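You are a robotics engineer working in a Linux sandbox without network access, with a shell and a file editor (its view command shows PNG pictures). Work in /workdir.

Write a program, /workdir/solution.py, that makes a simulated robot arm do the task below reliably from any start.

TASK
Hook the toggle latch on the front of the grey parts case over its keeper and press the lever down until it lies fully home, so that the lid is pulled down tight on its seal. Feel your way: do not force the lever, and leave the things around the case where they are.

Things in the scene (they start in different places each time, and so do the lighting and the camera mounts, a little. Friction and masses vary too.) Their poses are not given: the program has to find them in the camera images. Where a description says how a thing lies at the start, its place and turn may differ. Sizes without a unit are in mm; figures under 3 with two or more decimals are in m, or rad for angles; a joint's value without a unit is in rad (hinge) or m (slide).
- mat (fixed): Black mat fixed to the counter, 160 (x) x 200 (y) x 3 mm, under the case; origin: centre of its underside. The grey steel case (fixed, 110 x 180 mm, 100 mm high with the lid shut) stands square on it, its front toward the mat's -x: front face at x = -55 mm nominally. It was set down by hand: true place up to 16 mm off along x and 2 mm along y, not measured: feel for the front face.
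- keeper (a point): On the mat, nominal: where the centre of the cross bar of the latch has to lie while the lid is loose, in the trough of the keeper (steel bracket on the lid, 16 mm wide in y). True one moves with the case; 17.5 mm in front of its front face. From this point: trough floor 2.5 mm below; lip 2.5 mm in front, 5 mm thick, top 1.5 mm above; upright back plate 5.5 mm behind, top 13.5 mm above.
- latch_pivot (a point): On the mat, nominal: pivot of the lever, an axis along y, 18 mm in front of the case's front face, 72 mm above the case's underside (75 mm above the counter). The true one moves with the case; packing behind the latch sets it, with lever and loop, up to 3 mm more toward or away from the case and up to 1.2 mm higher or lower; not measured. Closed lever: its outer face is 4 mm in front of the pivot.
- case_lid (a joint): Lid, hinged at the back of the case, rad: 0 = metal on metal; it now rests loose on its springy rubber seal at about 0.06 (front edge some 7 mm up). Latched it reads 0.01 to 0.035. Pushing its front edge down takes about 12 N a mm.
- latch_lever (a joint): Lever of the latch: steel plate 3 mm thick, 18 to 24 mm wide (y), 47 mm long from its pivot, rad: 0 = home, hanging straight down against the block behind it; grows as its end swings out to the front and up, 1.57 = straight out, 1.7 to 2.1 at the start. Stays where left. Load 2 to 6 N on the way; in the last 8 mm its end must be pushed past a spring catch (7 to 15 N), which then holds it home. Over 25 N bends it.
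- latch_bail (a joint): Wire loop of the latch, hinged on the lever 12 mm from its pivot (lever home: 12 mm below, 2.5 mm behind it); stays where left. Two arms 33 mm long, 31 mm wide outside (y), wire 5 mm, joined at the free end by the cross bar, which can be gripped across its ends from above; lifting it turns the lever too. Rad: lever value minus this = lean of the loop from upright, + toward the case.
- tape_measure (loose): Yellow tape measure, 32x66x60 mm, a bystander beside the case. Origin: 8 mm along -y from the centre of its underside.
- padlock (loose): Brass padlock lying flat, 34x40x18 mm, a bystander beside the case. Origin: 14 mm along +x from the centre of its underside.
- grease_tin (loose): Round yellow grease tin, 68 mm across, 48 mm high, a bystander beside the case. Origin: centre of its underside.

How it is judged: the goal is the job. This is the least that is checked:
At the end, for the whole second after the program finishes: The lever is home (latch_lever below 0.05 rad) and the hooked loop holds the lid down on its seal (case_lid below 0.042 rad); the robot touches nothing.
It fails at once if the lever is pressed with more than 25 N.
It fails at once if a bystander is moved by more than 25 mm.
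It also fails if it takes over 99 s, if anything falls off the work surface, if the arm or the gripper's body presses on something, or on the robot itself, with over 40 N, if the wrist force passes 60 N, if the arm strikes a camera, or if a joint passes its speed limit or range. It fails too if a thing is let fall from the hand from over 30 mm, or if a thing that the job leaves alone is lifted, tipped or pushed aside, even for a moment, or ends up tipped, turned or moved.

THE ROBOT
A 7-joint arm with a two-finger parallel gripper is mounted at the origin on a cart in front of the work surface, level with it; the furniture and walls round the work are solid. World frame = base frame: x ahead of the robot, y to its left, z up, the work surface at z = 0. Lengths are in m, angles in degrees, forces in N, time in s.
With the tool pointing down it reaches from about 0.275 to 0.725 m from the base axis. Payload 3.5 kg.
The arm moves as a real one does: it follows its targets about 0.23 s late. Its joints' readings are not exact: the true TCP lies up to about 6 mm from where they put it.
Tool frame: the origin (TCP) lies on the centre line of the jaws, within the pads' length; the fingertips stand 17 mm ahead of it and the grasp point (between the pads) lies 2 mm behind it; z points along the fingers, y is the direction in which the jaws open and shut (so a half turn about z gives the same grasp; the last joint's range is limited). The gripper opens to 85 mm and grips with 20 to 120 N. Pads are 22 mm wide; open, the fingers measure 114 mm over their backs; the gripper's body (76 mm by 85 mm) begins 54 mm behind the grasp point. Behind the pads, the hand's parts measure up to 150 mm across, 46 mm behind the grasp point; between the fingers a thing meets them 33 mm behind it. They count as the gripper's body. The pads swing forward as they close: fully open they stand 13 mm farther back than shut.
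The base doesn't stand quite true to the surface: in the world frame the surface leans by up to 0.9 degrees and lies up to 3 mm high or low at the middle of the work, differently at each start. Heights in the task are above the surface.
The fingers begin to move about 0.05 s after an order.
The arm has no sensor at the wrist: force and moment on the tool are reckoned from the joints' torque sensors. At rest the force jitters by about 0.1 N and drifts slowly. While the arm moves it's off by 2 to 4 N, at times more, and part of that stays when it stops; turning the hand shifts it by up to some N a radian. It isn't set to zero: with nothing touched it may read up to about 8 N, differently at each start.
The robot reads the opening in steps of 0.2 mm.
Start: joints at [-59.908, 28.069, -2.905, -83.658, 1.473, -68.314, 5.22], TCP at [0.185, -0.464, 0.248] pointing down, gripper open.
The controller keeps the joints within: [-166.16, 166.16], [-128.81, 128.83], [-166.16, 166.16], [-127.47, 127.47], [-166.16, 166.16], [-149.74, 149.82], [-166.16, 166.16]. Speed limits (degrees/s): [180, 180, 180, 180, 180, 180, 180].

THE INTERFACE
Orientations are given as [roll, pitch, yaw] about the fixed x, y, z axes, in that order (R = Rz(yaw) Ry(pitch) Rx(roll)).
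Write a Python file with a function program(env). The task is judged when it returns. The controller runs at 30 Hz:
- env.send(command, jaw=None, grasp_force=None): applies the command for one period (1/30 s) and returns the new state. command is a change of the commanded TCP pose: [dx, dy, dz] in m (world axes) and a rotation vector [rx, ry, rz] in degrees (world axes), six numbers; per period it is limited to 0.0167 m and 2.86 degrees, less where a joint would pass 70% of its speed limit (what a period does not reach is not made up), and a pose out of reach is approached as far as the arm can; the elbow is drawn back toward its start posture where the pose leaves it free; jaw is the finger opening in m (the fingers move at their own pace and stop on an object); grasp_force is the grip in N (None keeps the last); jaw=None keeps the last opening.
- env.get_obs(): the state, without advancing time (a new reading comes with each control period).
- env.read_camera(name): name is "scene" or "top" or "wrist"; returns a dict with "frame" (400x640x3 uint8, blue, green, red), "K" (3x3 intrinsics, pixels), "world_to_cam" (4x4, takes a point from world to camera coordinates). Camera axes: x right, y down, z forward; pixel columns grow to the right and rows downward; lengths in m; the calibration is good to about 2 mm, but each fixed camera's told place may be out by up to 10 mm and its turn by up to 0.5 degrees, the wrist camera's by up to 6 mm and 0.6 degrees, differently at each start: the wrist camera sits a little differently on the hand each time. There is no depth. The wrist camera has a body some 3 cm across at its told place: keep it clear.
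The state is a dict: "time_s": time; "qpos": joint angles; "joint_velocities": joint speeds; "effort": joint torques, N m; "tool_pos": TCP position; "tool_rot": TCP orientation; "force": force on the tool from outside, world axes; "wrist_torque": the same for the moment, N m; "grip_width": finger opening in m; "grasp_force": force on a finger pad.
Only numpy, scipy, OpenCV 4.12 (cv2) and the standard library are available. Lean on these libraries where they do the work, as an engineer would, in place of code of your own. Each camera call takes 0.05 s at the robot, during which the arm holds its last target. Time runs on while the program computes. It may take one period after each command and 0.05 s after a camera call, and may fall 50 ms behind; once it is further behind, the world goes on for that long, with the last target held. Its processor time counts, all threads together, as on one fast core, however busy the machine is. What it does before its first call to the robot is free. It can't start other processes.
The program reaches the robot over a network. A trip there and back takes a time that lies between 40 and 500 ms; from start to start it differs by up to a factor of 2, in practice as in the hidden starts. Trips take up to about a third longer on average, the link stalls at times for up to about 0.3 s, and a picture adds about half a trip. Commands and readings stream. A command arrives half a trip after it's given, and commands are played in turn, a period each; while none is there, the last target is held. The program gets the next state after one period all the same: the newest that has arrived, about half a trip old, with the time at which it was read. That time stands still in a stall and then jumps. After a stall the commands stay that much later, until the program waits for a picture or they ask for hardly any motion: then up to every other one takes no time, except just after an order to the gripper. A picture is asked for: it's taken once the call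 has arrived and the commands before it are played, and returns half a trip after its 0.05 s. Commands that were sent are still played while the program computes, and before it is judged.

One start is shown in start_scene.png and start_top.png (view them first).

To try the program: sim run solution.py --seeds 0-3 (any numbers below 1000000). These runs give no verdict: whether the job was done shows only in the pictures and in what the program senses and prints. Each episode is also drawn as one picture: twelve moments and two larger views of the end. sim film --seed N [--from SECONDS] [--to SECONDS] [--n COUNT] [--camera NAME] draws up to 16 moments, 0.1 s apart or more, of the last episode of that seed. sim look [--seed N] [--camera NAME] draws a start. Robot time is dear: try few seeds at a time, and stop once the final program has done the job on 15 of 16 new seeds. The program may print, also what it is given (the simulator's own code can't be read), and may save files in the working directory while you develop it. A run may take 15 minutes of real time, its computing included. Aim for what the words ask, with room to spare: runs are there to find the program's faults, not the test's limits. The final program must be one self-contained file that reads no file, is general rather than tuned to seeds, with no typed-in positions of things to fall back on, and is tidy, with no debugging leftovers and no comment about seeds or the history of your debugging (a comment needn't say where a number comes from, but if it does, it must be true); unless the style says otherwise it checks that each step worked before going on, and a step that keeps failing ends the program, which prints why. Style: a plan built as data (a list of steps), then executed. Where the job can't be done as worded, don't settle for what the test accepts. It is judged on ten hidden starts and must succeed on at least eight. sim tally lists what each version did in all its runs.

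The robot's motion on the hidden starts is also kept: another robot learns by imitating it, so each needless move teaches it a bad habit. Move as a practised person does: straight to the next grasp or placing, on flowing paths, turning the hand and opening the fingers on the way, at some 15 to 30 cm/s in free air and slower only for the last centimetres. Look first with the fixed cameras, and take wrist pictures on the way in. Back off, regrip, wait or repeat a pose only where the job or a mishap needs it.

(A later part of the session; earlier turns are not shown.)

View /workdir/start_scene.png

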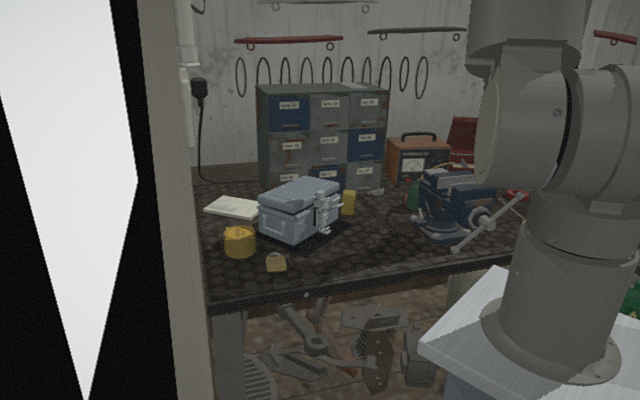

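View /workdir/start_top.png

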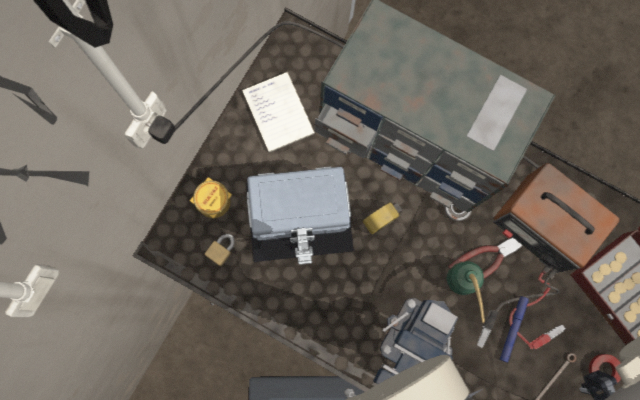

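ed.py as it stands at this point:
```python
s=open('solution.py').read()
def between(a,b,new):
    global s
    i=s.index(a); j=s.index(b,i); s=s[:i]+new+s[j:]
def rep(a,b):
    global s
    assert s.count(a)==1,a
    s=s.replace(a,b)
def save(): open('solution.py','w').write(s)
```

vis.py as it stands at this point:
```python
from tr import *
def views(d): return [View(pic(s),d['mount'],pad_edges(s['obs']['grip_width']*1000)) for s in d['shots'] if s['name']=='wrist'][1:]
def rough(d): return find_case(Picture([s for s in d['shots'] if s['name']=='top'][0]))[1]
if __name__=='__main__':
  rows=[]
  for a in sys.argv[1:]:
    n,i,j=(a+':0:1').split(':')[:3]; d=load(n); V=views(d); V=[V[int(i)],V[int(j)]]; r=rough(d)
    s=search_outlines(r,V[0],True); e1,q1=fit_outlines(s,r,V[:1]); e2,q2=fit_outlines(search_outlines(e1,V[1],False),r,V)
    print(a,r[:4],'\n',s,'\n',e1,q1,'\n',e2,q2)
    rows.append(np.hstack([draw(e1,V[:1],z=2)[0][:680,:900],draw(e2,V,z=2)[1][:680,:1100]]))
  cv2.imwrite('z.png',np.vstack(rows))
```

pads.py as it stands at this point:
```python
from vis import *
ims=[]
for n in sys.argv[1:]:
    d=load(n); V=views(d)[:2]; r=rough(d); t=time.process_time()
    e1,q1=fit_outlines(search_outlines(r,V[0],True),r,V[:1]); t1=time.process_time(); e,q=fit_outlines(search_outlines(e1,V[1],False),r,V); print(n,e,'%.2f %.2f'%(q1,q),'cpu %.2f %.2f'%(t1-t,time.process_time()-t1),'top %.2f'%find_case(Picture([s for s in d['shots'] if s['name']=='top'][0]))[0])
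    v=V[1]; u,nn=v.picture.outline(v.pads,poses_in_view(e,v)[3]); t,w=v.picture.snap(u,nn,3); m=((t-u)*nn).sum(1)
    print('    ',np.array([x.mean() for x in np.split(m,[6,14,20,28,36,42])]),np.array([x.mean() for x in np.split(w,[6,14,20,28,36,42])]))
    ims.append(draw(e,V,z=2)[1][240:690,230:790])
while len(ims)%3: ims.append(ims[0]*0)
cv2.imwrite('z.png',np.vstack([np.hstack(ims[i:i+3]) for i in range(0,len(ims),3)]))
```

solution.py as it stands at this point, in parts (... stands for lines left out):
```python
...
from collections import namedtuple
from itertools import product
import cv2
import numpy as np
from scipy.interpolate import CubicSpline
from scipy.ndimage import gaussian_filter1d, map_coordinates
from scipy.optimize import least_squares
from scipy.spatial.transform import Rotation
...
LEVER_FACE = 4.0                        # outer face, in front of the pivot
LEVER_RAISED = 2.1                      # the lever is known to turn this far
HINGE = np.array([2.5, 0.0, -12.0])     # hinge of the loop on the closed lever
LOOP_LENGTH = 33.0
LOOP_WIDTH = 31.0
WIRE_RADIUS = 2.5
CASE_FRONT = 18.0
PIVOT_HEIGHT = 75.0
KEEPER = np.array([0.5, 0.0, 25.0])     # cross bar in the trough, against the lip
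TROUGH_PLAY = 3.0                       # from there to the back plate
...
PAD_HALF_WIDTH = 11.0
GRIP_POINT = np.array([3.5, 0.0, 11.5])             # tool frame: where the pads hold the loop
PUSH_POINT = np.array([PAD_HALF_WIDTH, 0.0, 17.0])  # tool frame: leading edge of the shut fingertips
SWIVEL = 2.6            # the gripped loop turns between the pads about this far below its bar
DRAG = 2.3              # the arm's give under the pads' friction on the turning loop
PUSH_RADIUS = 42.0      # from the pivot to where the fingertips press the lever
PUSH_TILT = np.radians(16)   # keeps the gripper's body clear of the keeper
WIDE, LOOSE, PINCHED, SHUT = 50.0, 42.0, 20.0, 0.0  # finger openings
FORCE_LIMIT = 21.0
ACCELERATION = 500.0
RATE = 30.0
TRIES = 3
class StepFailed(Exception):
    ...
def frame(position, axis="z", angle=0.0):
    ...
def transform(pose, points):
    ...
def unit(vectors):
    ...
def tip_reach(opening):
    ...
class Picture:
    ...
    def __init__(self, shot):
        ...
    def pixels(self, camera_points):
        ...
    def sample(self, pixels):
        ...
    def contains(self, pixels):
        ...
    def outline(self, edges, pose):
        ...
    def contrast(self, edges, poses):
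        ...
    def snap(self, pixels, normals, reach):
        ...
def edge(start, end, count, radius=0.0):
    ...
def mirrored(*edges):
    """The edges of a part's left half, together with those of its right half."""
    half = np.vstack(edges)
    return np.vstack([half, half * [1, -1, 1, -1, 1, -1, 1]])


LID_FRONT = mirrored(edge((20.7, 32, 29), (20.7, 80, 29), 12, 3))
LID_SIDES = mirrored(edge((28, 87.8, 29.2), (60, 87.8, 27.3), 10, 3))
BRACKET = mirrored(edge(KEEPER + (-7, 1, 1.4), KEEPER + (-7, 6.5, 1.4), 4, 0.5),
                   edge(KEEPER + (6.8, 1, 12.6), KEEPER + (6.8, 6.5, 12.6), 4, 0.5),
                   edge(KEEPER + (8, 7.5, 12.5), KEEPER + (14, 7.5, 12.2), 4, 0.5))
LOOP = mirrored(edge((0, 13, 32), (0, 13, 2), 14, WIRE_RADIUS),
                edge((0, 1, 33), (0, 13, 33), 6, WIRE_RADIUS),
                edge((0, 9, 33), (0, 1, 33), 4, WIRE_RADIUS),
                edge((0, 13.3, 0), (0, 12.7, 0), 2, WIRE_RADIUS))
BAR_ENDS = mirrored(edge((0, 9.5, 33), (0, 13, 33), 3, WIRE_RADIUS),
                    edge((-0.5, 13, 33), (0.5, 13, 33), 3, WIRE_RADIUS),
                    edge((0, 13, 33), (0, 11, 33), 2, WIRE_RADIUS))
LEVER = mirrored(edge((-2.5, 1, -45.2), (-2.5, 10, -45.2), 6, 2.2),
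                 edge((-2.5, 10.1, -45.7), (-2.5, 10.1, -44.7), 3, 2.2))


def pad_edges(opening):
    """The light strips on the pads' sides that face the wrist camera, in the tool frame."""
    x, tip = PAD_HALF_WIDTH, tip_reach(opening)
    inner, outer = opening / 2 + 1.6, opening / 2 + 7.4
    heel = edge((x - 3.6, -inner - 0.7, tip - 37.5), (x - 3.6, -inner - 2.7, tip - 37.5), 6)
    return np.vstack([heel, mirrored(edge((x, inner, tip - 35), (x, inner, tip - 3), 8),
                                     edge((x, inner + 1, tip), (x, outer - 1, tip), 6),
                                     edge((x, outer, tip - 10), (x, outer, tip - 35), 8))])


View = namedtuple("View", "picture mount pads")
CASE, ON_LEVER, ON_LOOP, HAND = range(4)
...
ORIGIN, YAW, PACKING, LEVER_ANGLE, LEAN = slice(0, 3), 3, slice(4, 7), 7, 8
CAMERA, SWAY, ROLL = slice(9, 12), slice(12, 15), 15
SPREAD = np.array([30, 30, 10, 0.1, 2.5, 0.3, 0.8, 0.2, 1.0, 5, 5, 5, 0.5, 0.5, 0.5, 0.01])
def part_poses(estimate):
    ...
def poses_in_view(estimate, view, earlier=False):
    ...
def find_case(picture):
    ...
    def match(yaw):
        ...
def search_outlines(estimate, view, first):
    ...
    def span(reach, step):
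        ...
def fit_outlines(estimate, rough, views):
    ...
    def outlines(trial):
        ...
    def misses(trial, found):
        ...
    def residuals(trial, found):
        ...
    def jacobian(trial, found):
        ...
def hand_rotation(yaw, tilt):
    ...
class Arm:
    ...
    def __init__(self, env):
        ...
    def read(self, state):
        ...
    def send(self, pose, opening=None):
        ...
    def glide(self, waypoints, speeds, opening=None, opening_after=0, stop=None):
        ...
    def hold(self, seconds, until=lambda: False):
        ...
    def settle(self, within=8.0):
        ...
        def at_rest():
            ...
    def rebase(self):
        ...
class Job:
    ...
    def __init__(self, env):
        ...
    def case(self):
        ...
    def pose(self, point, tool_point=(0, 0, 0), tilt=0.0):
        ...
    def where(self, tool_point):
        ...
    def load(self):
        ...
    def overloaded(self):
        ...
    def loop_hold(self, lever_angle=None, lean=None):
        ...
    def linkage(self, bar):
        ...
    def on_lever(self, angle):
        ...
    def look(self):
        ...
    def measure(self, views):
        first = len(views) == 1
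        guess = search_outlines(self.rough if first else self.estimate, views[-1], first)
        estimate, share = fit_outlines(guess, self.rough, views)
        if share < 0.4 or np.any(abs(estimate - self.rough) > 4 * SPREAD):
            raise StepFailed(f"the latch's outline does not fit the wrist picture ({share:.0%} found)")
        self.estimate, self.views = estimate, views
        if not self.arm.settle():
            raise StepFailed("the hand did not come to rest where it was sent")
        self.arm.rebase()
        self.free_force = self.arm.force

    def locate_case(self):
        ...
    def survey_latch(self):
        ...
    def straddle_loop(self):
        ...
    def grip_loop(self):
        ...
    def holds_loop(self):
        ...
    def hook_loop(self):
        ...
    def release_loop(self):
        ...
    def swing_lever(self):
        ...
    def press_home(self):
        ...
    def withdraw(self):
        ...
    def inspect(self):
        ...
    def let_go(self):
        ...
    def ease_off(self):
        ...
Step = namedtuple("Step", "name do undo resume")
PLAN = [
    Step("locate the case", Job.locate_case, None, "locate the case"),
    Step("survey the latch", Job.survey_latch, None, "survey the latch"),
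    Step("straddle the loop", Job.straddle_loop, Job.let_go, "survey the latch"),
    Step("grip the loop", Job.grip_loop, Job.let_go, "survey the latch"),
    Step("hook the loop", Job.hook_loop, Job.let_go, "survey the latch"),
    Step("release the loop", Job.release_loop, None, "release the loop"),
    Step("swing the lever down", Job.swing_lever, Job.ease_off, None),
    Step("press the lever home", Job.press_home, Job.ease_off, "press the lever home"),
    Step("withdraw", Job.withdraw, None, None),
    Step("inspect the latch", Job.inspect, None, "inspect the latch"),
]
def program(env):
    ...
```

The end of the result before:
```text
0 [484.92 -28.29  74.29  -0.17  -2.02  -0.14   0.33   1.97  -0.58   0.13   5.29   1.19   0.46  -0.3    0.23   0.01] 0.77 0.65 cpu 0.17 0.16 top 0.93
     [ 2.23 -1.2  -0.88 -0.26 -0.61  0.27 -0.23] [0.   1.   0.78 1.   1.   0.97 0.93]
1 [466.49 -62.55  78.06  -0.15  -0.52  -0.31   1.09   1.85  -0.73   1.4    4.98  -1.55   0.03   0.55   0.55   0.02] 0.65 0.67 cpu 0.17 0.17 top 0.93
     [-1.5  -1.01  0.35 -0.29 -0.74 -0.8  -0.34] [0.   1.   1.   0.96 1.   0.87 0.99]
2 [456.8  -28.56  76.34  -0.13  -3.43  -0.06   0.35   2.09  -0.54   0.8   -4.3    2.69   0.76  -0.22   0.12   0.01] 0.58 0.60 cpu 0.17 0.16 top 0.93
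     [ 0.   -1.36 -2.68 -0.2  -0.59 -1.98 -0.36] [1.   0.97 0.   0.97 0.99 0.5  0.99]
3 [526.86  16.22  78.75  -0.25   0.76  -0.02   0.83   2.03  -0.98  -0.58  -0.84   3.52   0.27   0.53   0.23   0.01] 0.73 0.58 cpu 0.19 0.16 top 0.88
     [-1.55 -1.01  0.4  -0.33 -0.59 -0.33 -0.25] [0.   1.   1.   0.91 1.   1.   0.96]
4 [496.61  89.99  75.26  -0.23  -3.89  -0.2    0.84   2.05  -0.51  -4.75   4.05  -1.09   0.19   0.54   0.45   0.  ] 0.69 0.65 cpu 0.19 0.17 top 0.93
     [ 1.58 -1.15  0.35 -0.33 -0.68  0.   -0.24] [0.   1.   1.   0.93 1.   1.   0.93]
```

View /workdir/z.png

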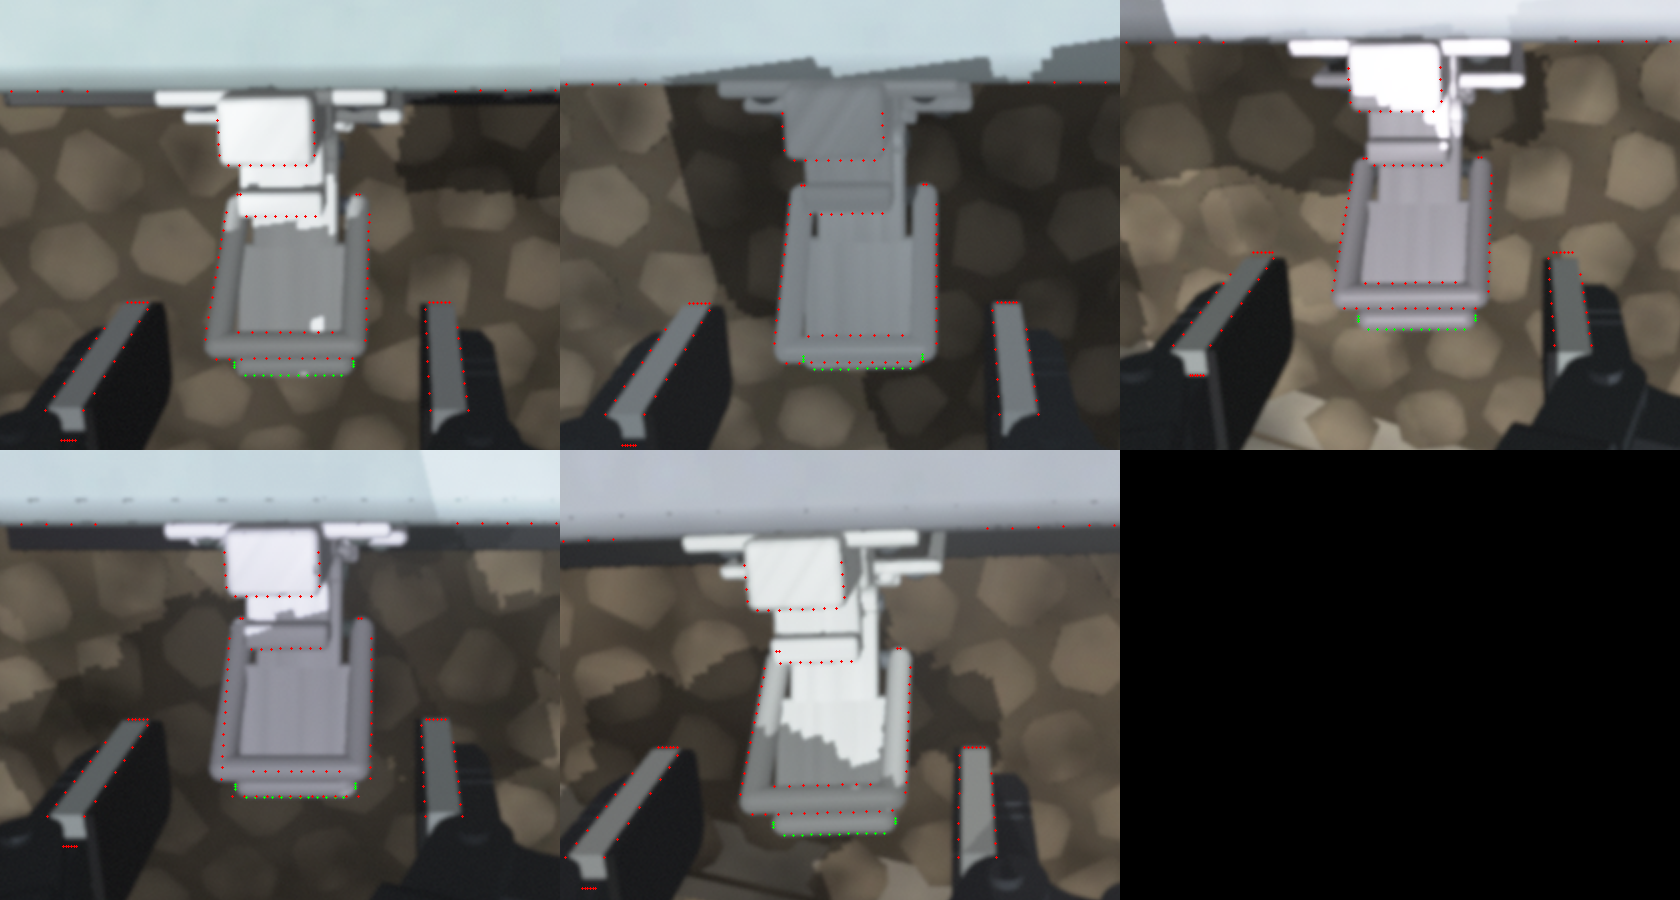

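```bash
cd /workdir; python3 - <<'E'
from ed import *
between('LOOP = mirrored','LEVER = mirrored','''BAR_END = np.array([0, 13, LOOP_LENGTH])
LOOP = mirrored(edge(BAR_END, (0, 13, 2), 14, WIRE_RADIUS),
                *[edge(BAR_END, BAR_END + (0, np.cos(turn), -np.sin(turn)), 1, WIRE_RADIUS)
                  for turn in np.linspace(0, 1.2, 6)],
                edge((0, 13.3, 0), (0, 12.7, 0), 3, WIRE_RADIUS))
BAR_ENDS = mirrored(edge(BAR_END - (0, 3.5, 0), BAR_END, 3, WIRE_RADIUS),
                    edge(BAR_END - (0.5, 0, 0), BAR_END + (0.5, 0, 0), 3, WIRE_RADIUS),
                    edge(BAR_END, BAR_END - (0, 2, 0), 2, WIRE_RADIUS))
''')
rep('(x - 3.6, -inner - 0.7, tip - 37.5), (x - 3.6,','(x - 1.9, -inner - 0.7, tip - 37.5), (x - 1.9,')
rep('opening / 2 + 1.6, opening / 2 + 7.4','opening / 2 + 1.9, opening / 2 + 7.3')
rep('if share < 0.4','if share < 0.5')
save()
E
cat > stress.py <<'E'
from vis import *
from multiprocessing import Pool
def key(e):
    c,l,o=part_poses(e); return np.r_[transform(o,(0,0,33)),transform(c,KEEPER)-transform(o,(0,0,33)),l[:3,3]]
def go(n):
    rng=np.random.default_rng(int(n)); d=load(n); S=[s for s in d['shots'] if s['name']=='wrist'][1:3]; r=rough(d); out=[]
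    for k in range(9):
        g=(rng.uniform(.6,1.2)*(1+rng.uniform(-.07,.07)*np.array([1,0,-1]))) if k else 1
        V=[View(pic(dict(s,frame=np.uint8(np.clip(s['frame']*g+rng.normal(0,3*(k>0),s['frame'].shape),0,255)))),d['mount'],pad_edges(s['obs']['grip_width']*1000)) for s in S]
        rr=r.copy(); rr[:4]+=rng.uniform(-1,1,4)*[6,6,3,.02]*(k>0)
        e1,q1=fit_outlines(search_outlines(rr,V[0],True),rr,V[:1]); e,q=fit_outlines(search_outlines(e1,V[1],False),rr,V)
        out.append(np.r_[key(e),key(e1)[:3]-key(e)[:3],q1,q])
    o=np.array(out); return n,abs(o[:,:9]-o[0,:9]).max(0),abs(o[:,9:12]).max(0),o[:,12:].min(0)
if __name__=='__main__':
    for r in Pool(4).map(go,sys.argv[1:]): print(*r)
E
export OMP_NUM_THREADS=1; python3 pads.py 0 1 2 3 4; python3 stress.py 0 1 2 3 4
```

View /workdir/z.png

```text
0 [484.9  -28.23  74.37  -0.17  -2.09  -0.16   0.12   1.97  -0.57   0.18   5.24   1.24   0.49  -0.31   0.19   0.01] 0.83 0.96 cpu 0.16 0.13 top 0.93
     [-0.2  -0.18 -1.05 -0.11  0.07  0.12  0.06] [0.89 1.   0.79 1.   1.   1.   0.96]
1 [466.47 -62.53  77.52  -0.15  -0.49  -0.33   1.04   1.86  -0.73   1.41   5.13  -2.06   0.03   0.56   0.54   0.02] 0.87 0.78 cpu 0.16 0.15 top 0.93
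     [-0.22 -0.09  0.95 -0.1   0.06 -0.23 -0.08] [0.76 1.   1.   0.91 1.   0.96 0.94]
2 [456.75 -28.47  73.61  -0.13  -3.44  -0.05   0.3    2.09  -0.54   0.88  -3.51   0.09   0.83  -0.21   0.11   0.01] 0.88 0.92 cpu 0.14 0.15 top 0.93
     [-0.08 -0.21 -0.42 -0.19  0.29  0.23  0.07] [0.77 1.   0.84 0.96 0.96 0.97 0.85]
3 [526.73  16.15  78.07  -0.25   0.81  -0.11   0.86   2.03  -0.61  -0.55  -0.76   3.11   0.26   0.68   0.3    0.  ] 0.85 0.96 cpu 0.15 0.16 top 0.88
     [-0.05 -0.06  0.75 -0.13  0.22 -0.03 -0.04] [0.83 1.   1.   0.89 0.99 1.   0.93]
4 [496.55  90.05  75.09  -0.23  -3.91  -0.2    0.77   2.05  -0.51  -4.7    4.04  -1.26   0.2    0.54   0.45   0.  ] 0.89 0.92 cpu 0.16 0.14 top 0.93
     [-0.12 -0.13  0.38 -0.18  0.14  0.02 -0.04] [0.86 1.   1.   0.92 0.99 1.   0.93]
0 [0.11 0.08 0.26 0.17 0.05 0.13 0.1  0.05 0.3 ] [0.59 0.39 0.56] [0.8 0.9]
1 [0.08 0.05 0.25 0.08 0.1  0.18 0.15 0.05 0.3 ] [0.24 0.79 0.62] [0.85 0.72]
2 [4.74 0.51 7.86 4.79 0.47 7.74 5.29 0.69 0.53] [6.11 3.45 7.46] [0.56 0.59]
3 [13.99  4.57 14.52 11.49  2.97 12.05  5.4   6.84  3.47] [11.23  5.09  3.93] [0.11 0.22]
4 [0.15 0.06 0.2  0.08 0.05 0.16 0.11 0.06 0.25] [0.2  0.91 0.47] [0.21 0.88]
```

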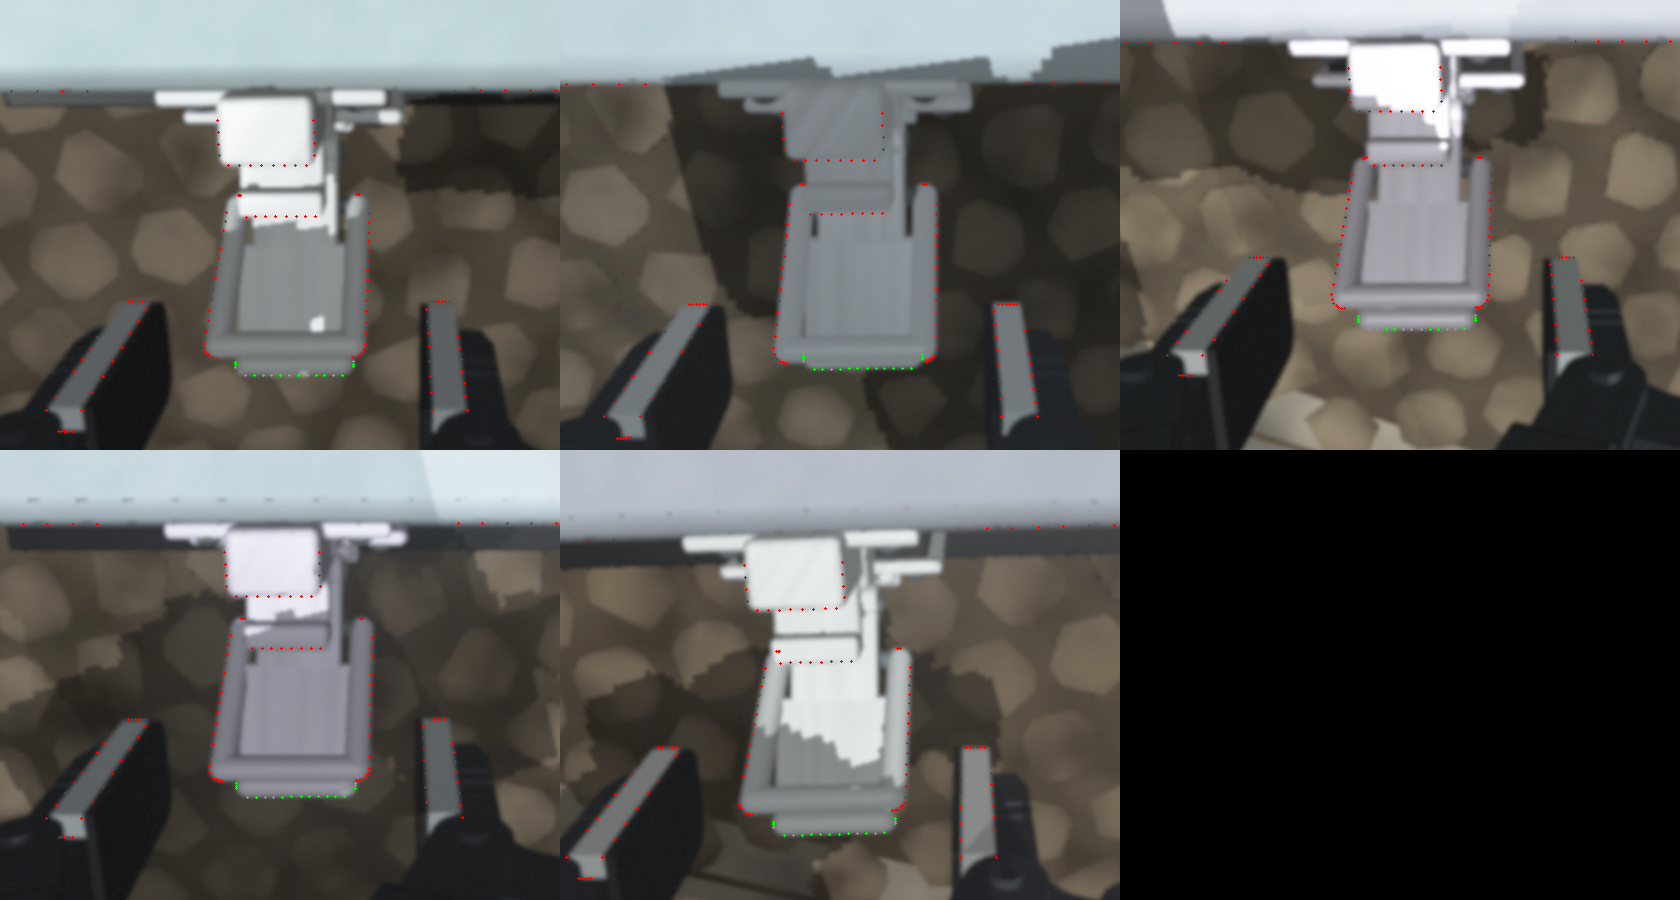

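```bash
cd /workdir; cat solution.py p_dev.py > dev.py; sim run dev.py --seeds 6-9 | grep -v drawn; export OMP_NUM_THREADS=1; python3 rep.py 5 6 7 8; python3 stress.py 5 6 7 8; python3 vis.py 5 6 7 8 > /dev/null; python3 -c "
import cv2; cv2.imwrite('z.png',cv2.resize(cv2.imread('z.png'),None,fx=.7,fy=.7,interpolation=cv2.INTER_AREA))"
```

View /workdir/m.png

View /workdir/z.png

```text
seed 6: ran (13.97 s, 0.38 s of it while the program computed)
  peaks (forces smoothed over 0.04 s; joint_speed as a share of its limit): {'wrist_N': 17.75, 'joint_speed': 0.21}
  printed:
    Latched: the lever was felt to reach its block and the bar is seen in the keeper.
    log 5_1623
seed 7: ran (14.82 s, 0.38 s of it while the program computed)
  peaks (forces smoothed over 0.04 s; joint_speed as a share of its limit): {'wrist_N': 19.29, 'joint_speed': 0.2}
  printed:
    Latched: the lever was felt to reach its block and the bar is seen in the keeper.
    log 6_1624
seed 8: ran (14.53 s, 0.4 s of it while the program computed)
  peaks (forces smoothed over 0.04 s; joint_speed as a share of its limit): {'wrist_N': 21.14, 'joint_speed': 0.22}
  printed:
    Latched: the lever was felt to reach its block and the bar is seen in the keeper.
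    log 8_1621
seed 9: ran (13.56 s, 0.34 s of it while the program computed)
  peaks (forces smoothed over 0.04 s; joint_speed as a share of its limit): {'wrist_N': 13.96, 'joint_speed': 0.19}
  printed:
    Latched: the lever was felt to reach its block and the bar is seen in the keeper.
    log 7_1625
4 run
run 5 t loca 0.0 surv 3.9 stra 5.6 grip 6.0 hook 7.6 rele 7.8 swin 10.1 pres 11.5 with 12.1 insp 12.6
  v1 [464.61  70.54  78.08  -0.26  -0.03  -0.13  -0.09   2.08  -0.52   1.27   2.8   -5.21]
  v2 [464.45  69.93  77.94  -0.25   0.01  -0.13  -0.17   2.1   -0.51   1.27   2.82  -5.23   0.02   0.59   0.16   0.01]
  seat [ 3.11 -0.12 22.75] F [-7.1   2.63 15.3 ] w 29.5 peak hook 17.1 swing 5.5 press 9.1 stop [ -0.42   0.41 -39.07] q4 -117.5 q3 -18.1
run 6 t loca 0.0 surv 4.0 stra 5.7 grip 6.1 hook 7.7 rele 7.9 swin 10.2 pres 12.3 with 12.9 insp 13.5
  v1 [501.83  74.77  77.55  -0.16   1.1   -0.11   0.05   1.89  -0.67  -2.41   2.13  -2.04]
  v2 [501.91  74.86  76.96  -0.16   1.23  -0.1   -0.03   1.89  -0.67  -2.4    2.11  -2.06  -0.27   0.05   0.31   0.01]
  seat [ 3.52  0.01 23.  ] F [-9.23  3.96 17.59] w 29.5 peak hook 20.3 swing 6.7 press 10.8 stop [  0.45  -0.05 -39.34] q4 -112.5 q3 -15.6
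run 7 t loca 0.0 surv 3.5 stra 5.3 grip 5.6 hook 7.3 rele 7.4 swin 9.8 pres 11.1 with 11.7 insp 12.2
  v1 [520.57 -71.82  74.87   0.06  -3.3   -0.02  -0.31   1.92  -0.65   1.8    1.85  -2.49]
  v2 [519.63 -71.97  75.16   0.06  -3.38  -0.04  -0.82   1.95  -0.64   1.8    1.86  -2.51   0.74   0.12  -0.27  -0.01]
  seat [ 2.83  0.17 22.98] F [-7.83  3.73  8.89] w 29.5 peak hook 12.4 swing 7.5 press 8.8 stop [ -0.39  -0.07 -39.27] q4 -112.7 q3 -8.4
run 8 t loca 0.0 surv 3.9 stra 5.7 grip 6.1 hook 7.9 rele 8.1 swin 10.4 pres 12.0 with 12.6 insp 13.2
  v1 [445.71  -8.61  75.22  -0.14  -3.22  -0.19   0.1    1.78  -0.83  -2.8    2.88  -1.55]
  v2 [445.23  -8.43  75.39  -0.14  -2.94  -0.2   -0.18   1.81  -0.82  -2.8    2.86  -1.55   0.21  -0.18  -0.08  -0.01]
  seat [ 3.9   0.14 23.41] F [-8.13  8.46 18.11] w 29.5 peak hook 21.6 swing 7.4 press 9.9 stop [ -0.08  -0.17 -39.32] q4 -124.2 q3 -15.5
5 [0.12 0.08 0.19 0.12 0.1  0.19 0.11 0.07 0.17] [0.22 0.77 0.19] [0.86 0.86]
6 [0.13 0.09 0.26 0.16 0.08 0.18 0.27 0.11 0.4 ] [0.44 0.2  1.11] [0.88 0.83]
7 [0.34 0.08 0.53 0.23 0.05 0.41 0.22 0.07 0.3 ] [0.65 0.19 0.81] [0.93 0.87]
8 [0.14 0.05 0.25 0.17 0.08 0.14 0.2  0.04 0.21] [0.44 0.25 0.45] [0.83 0.67]
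```

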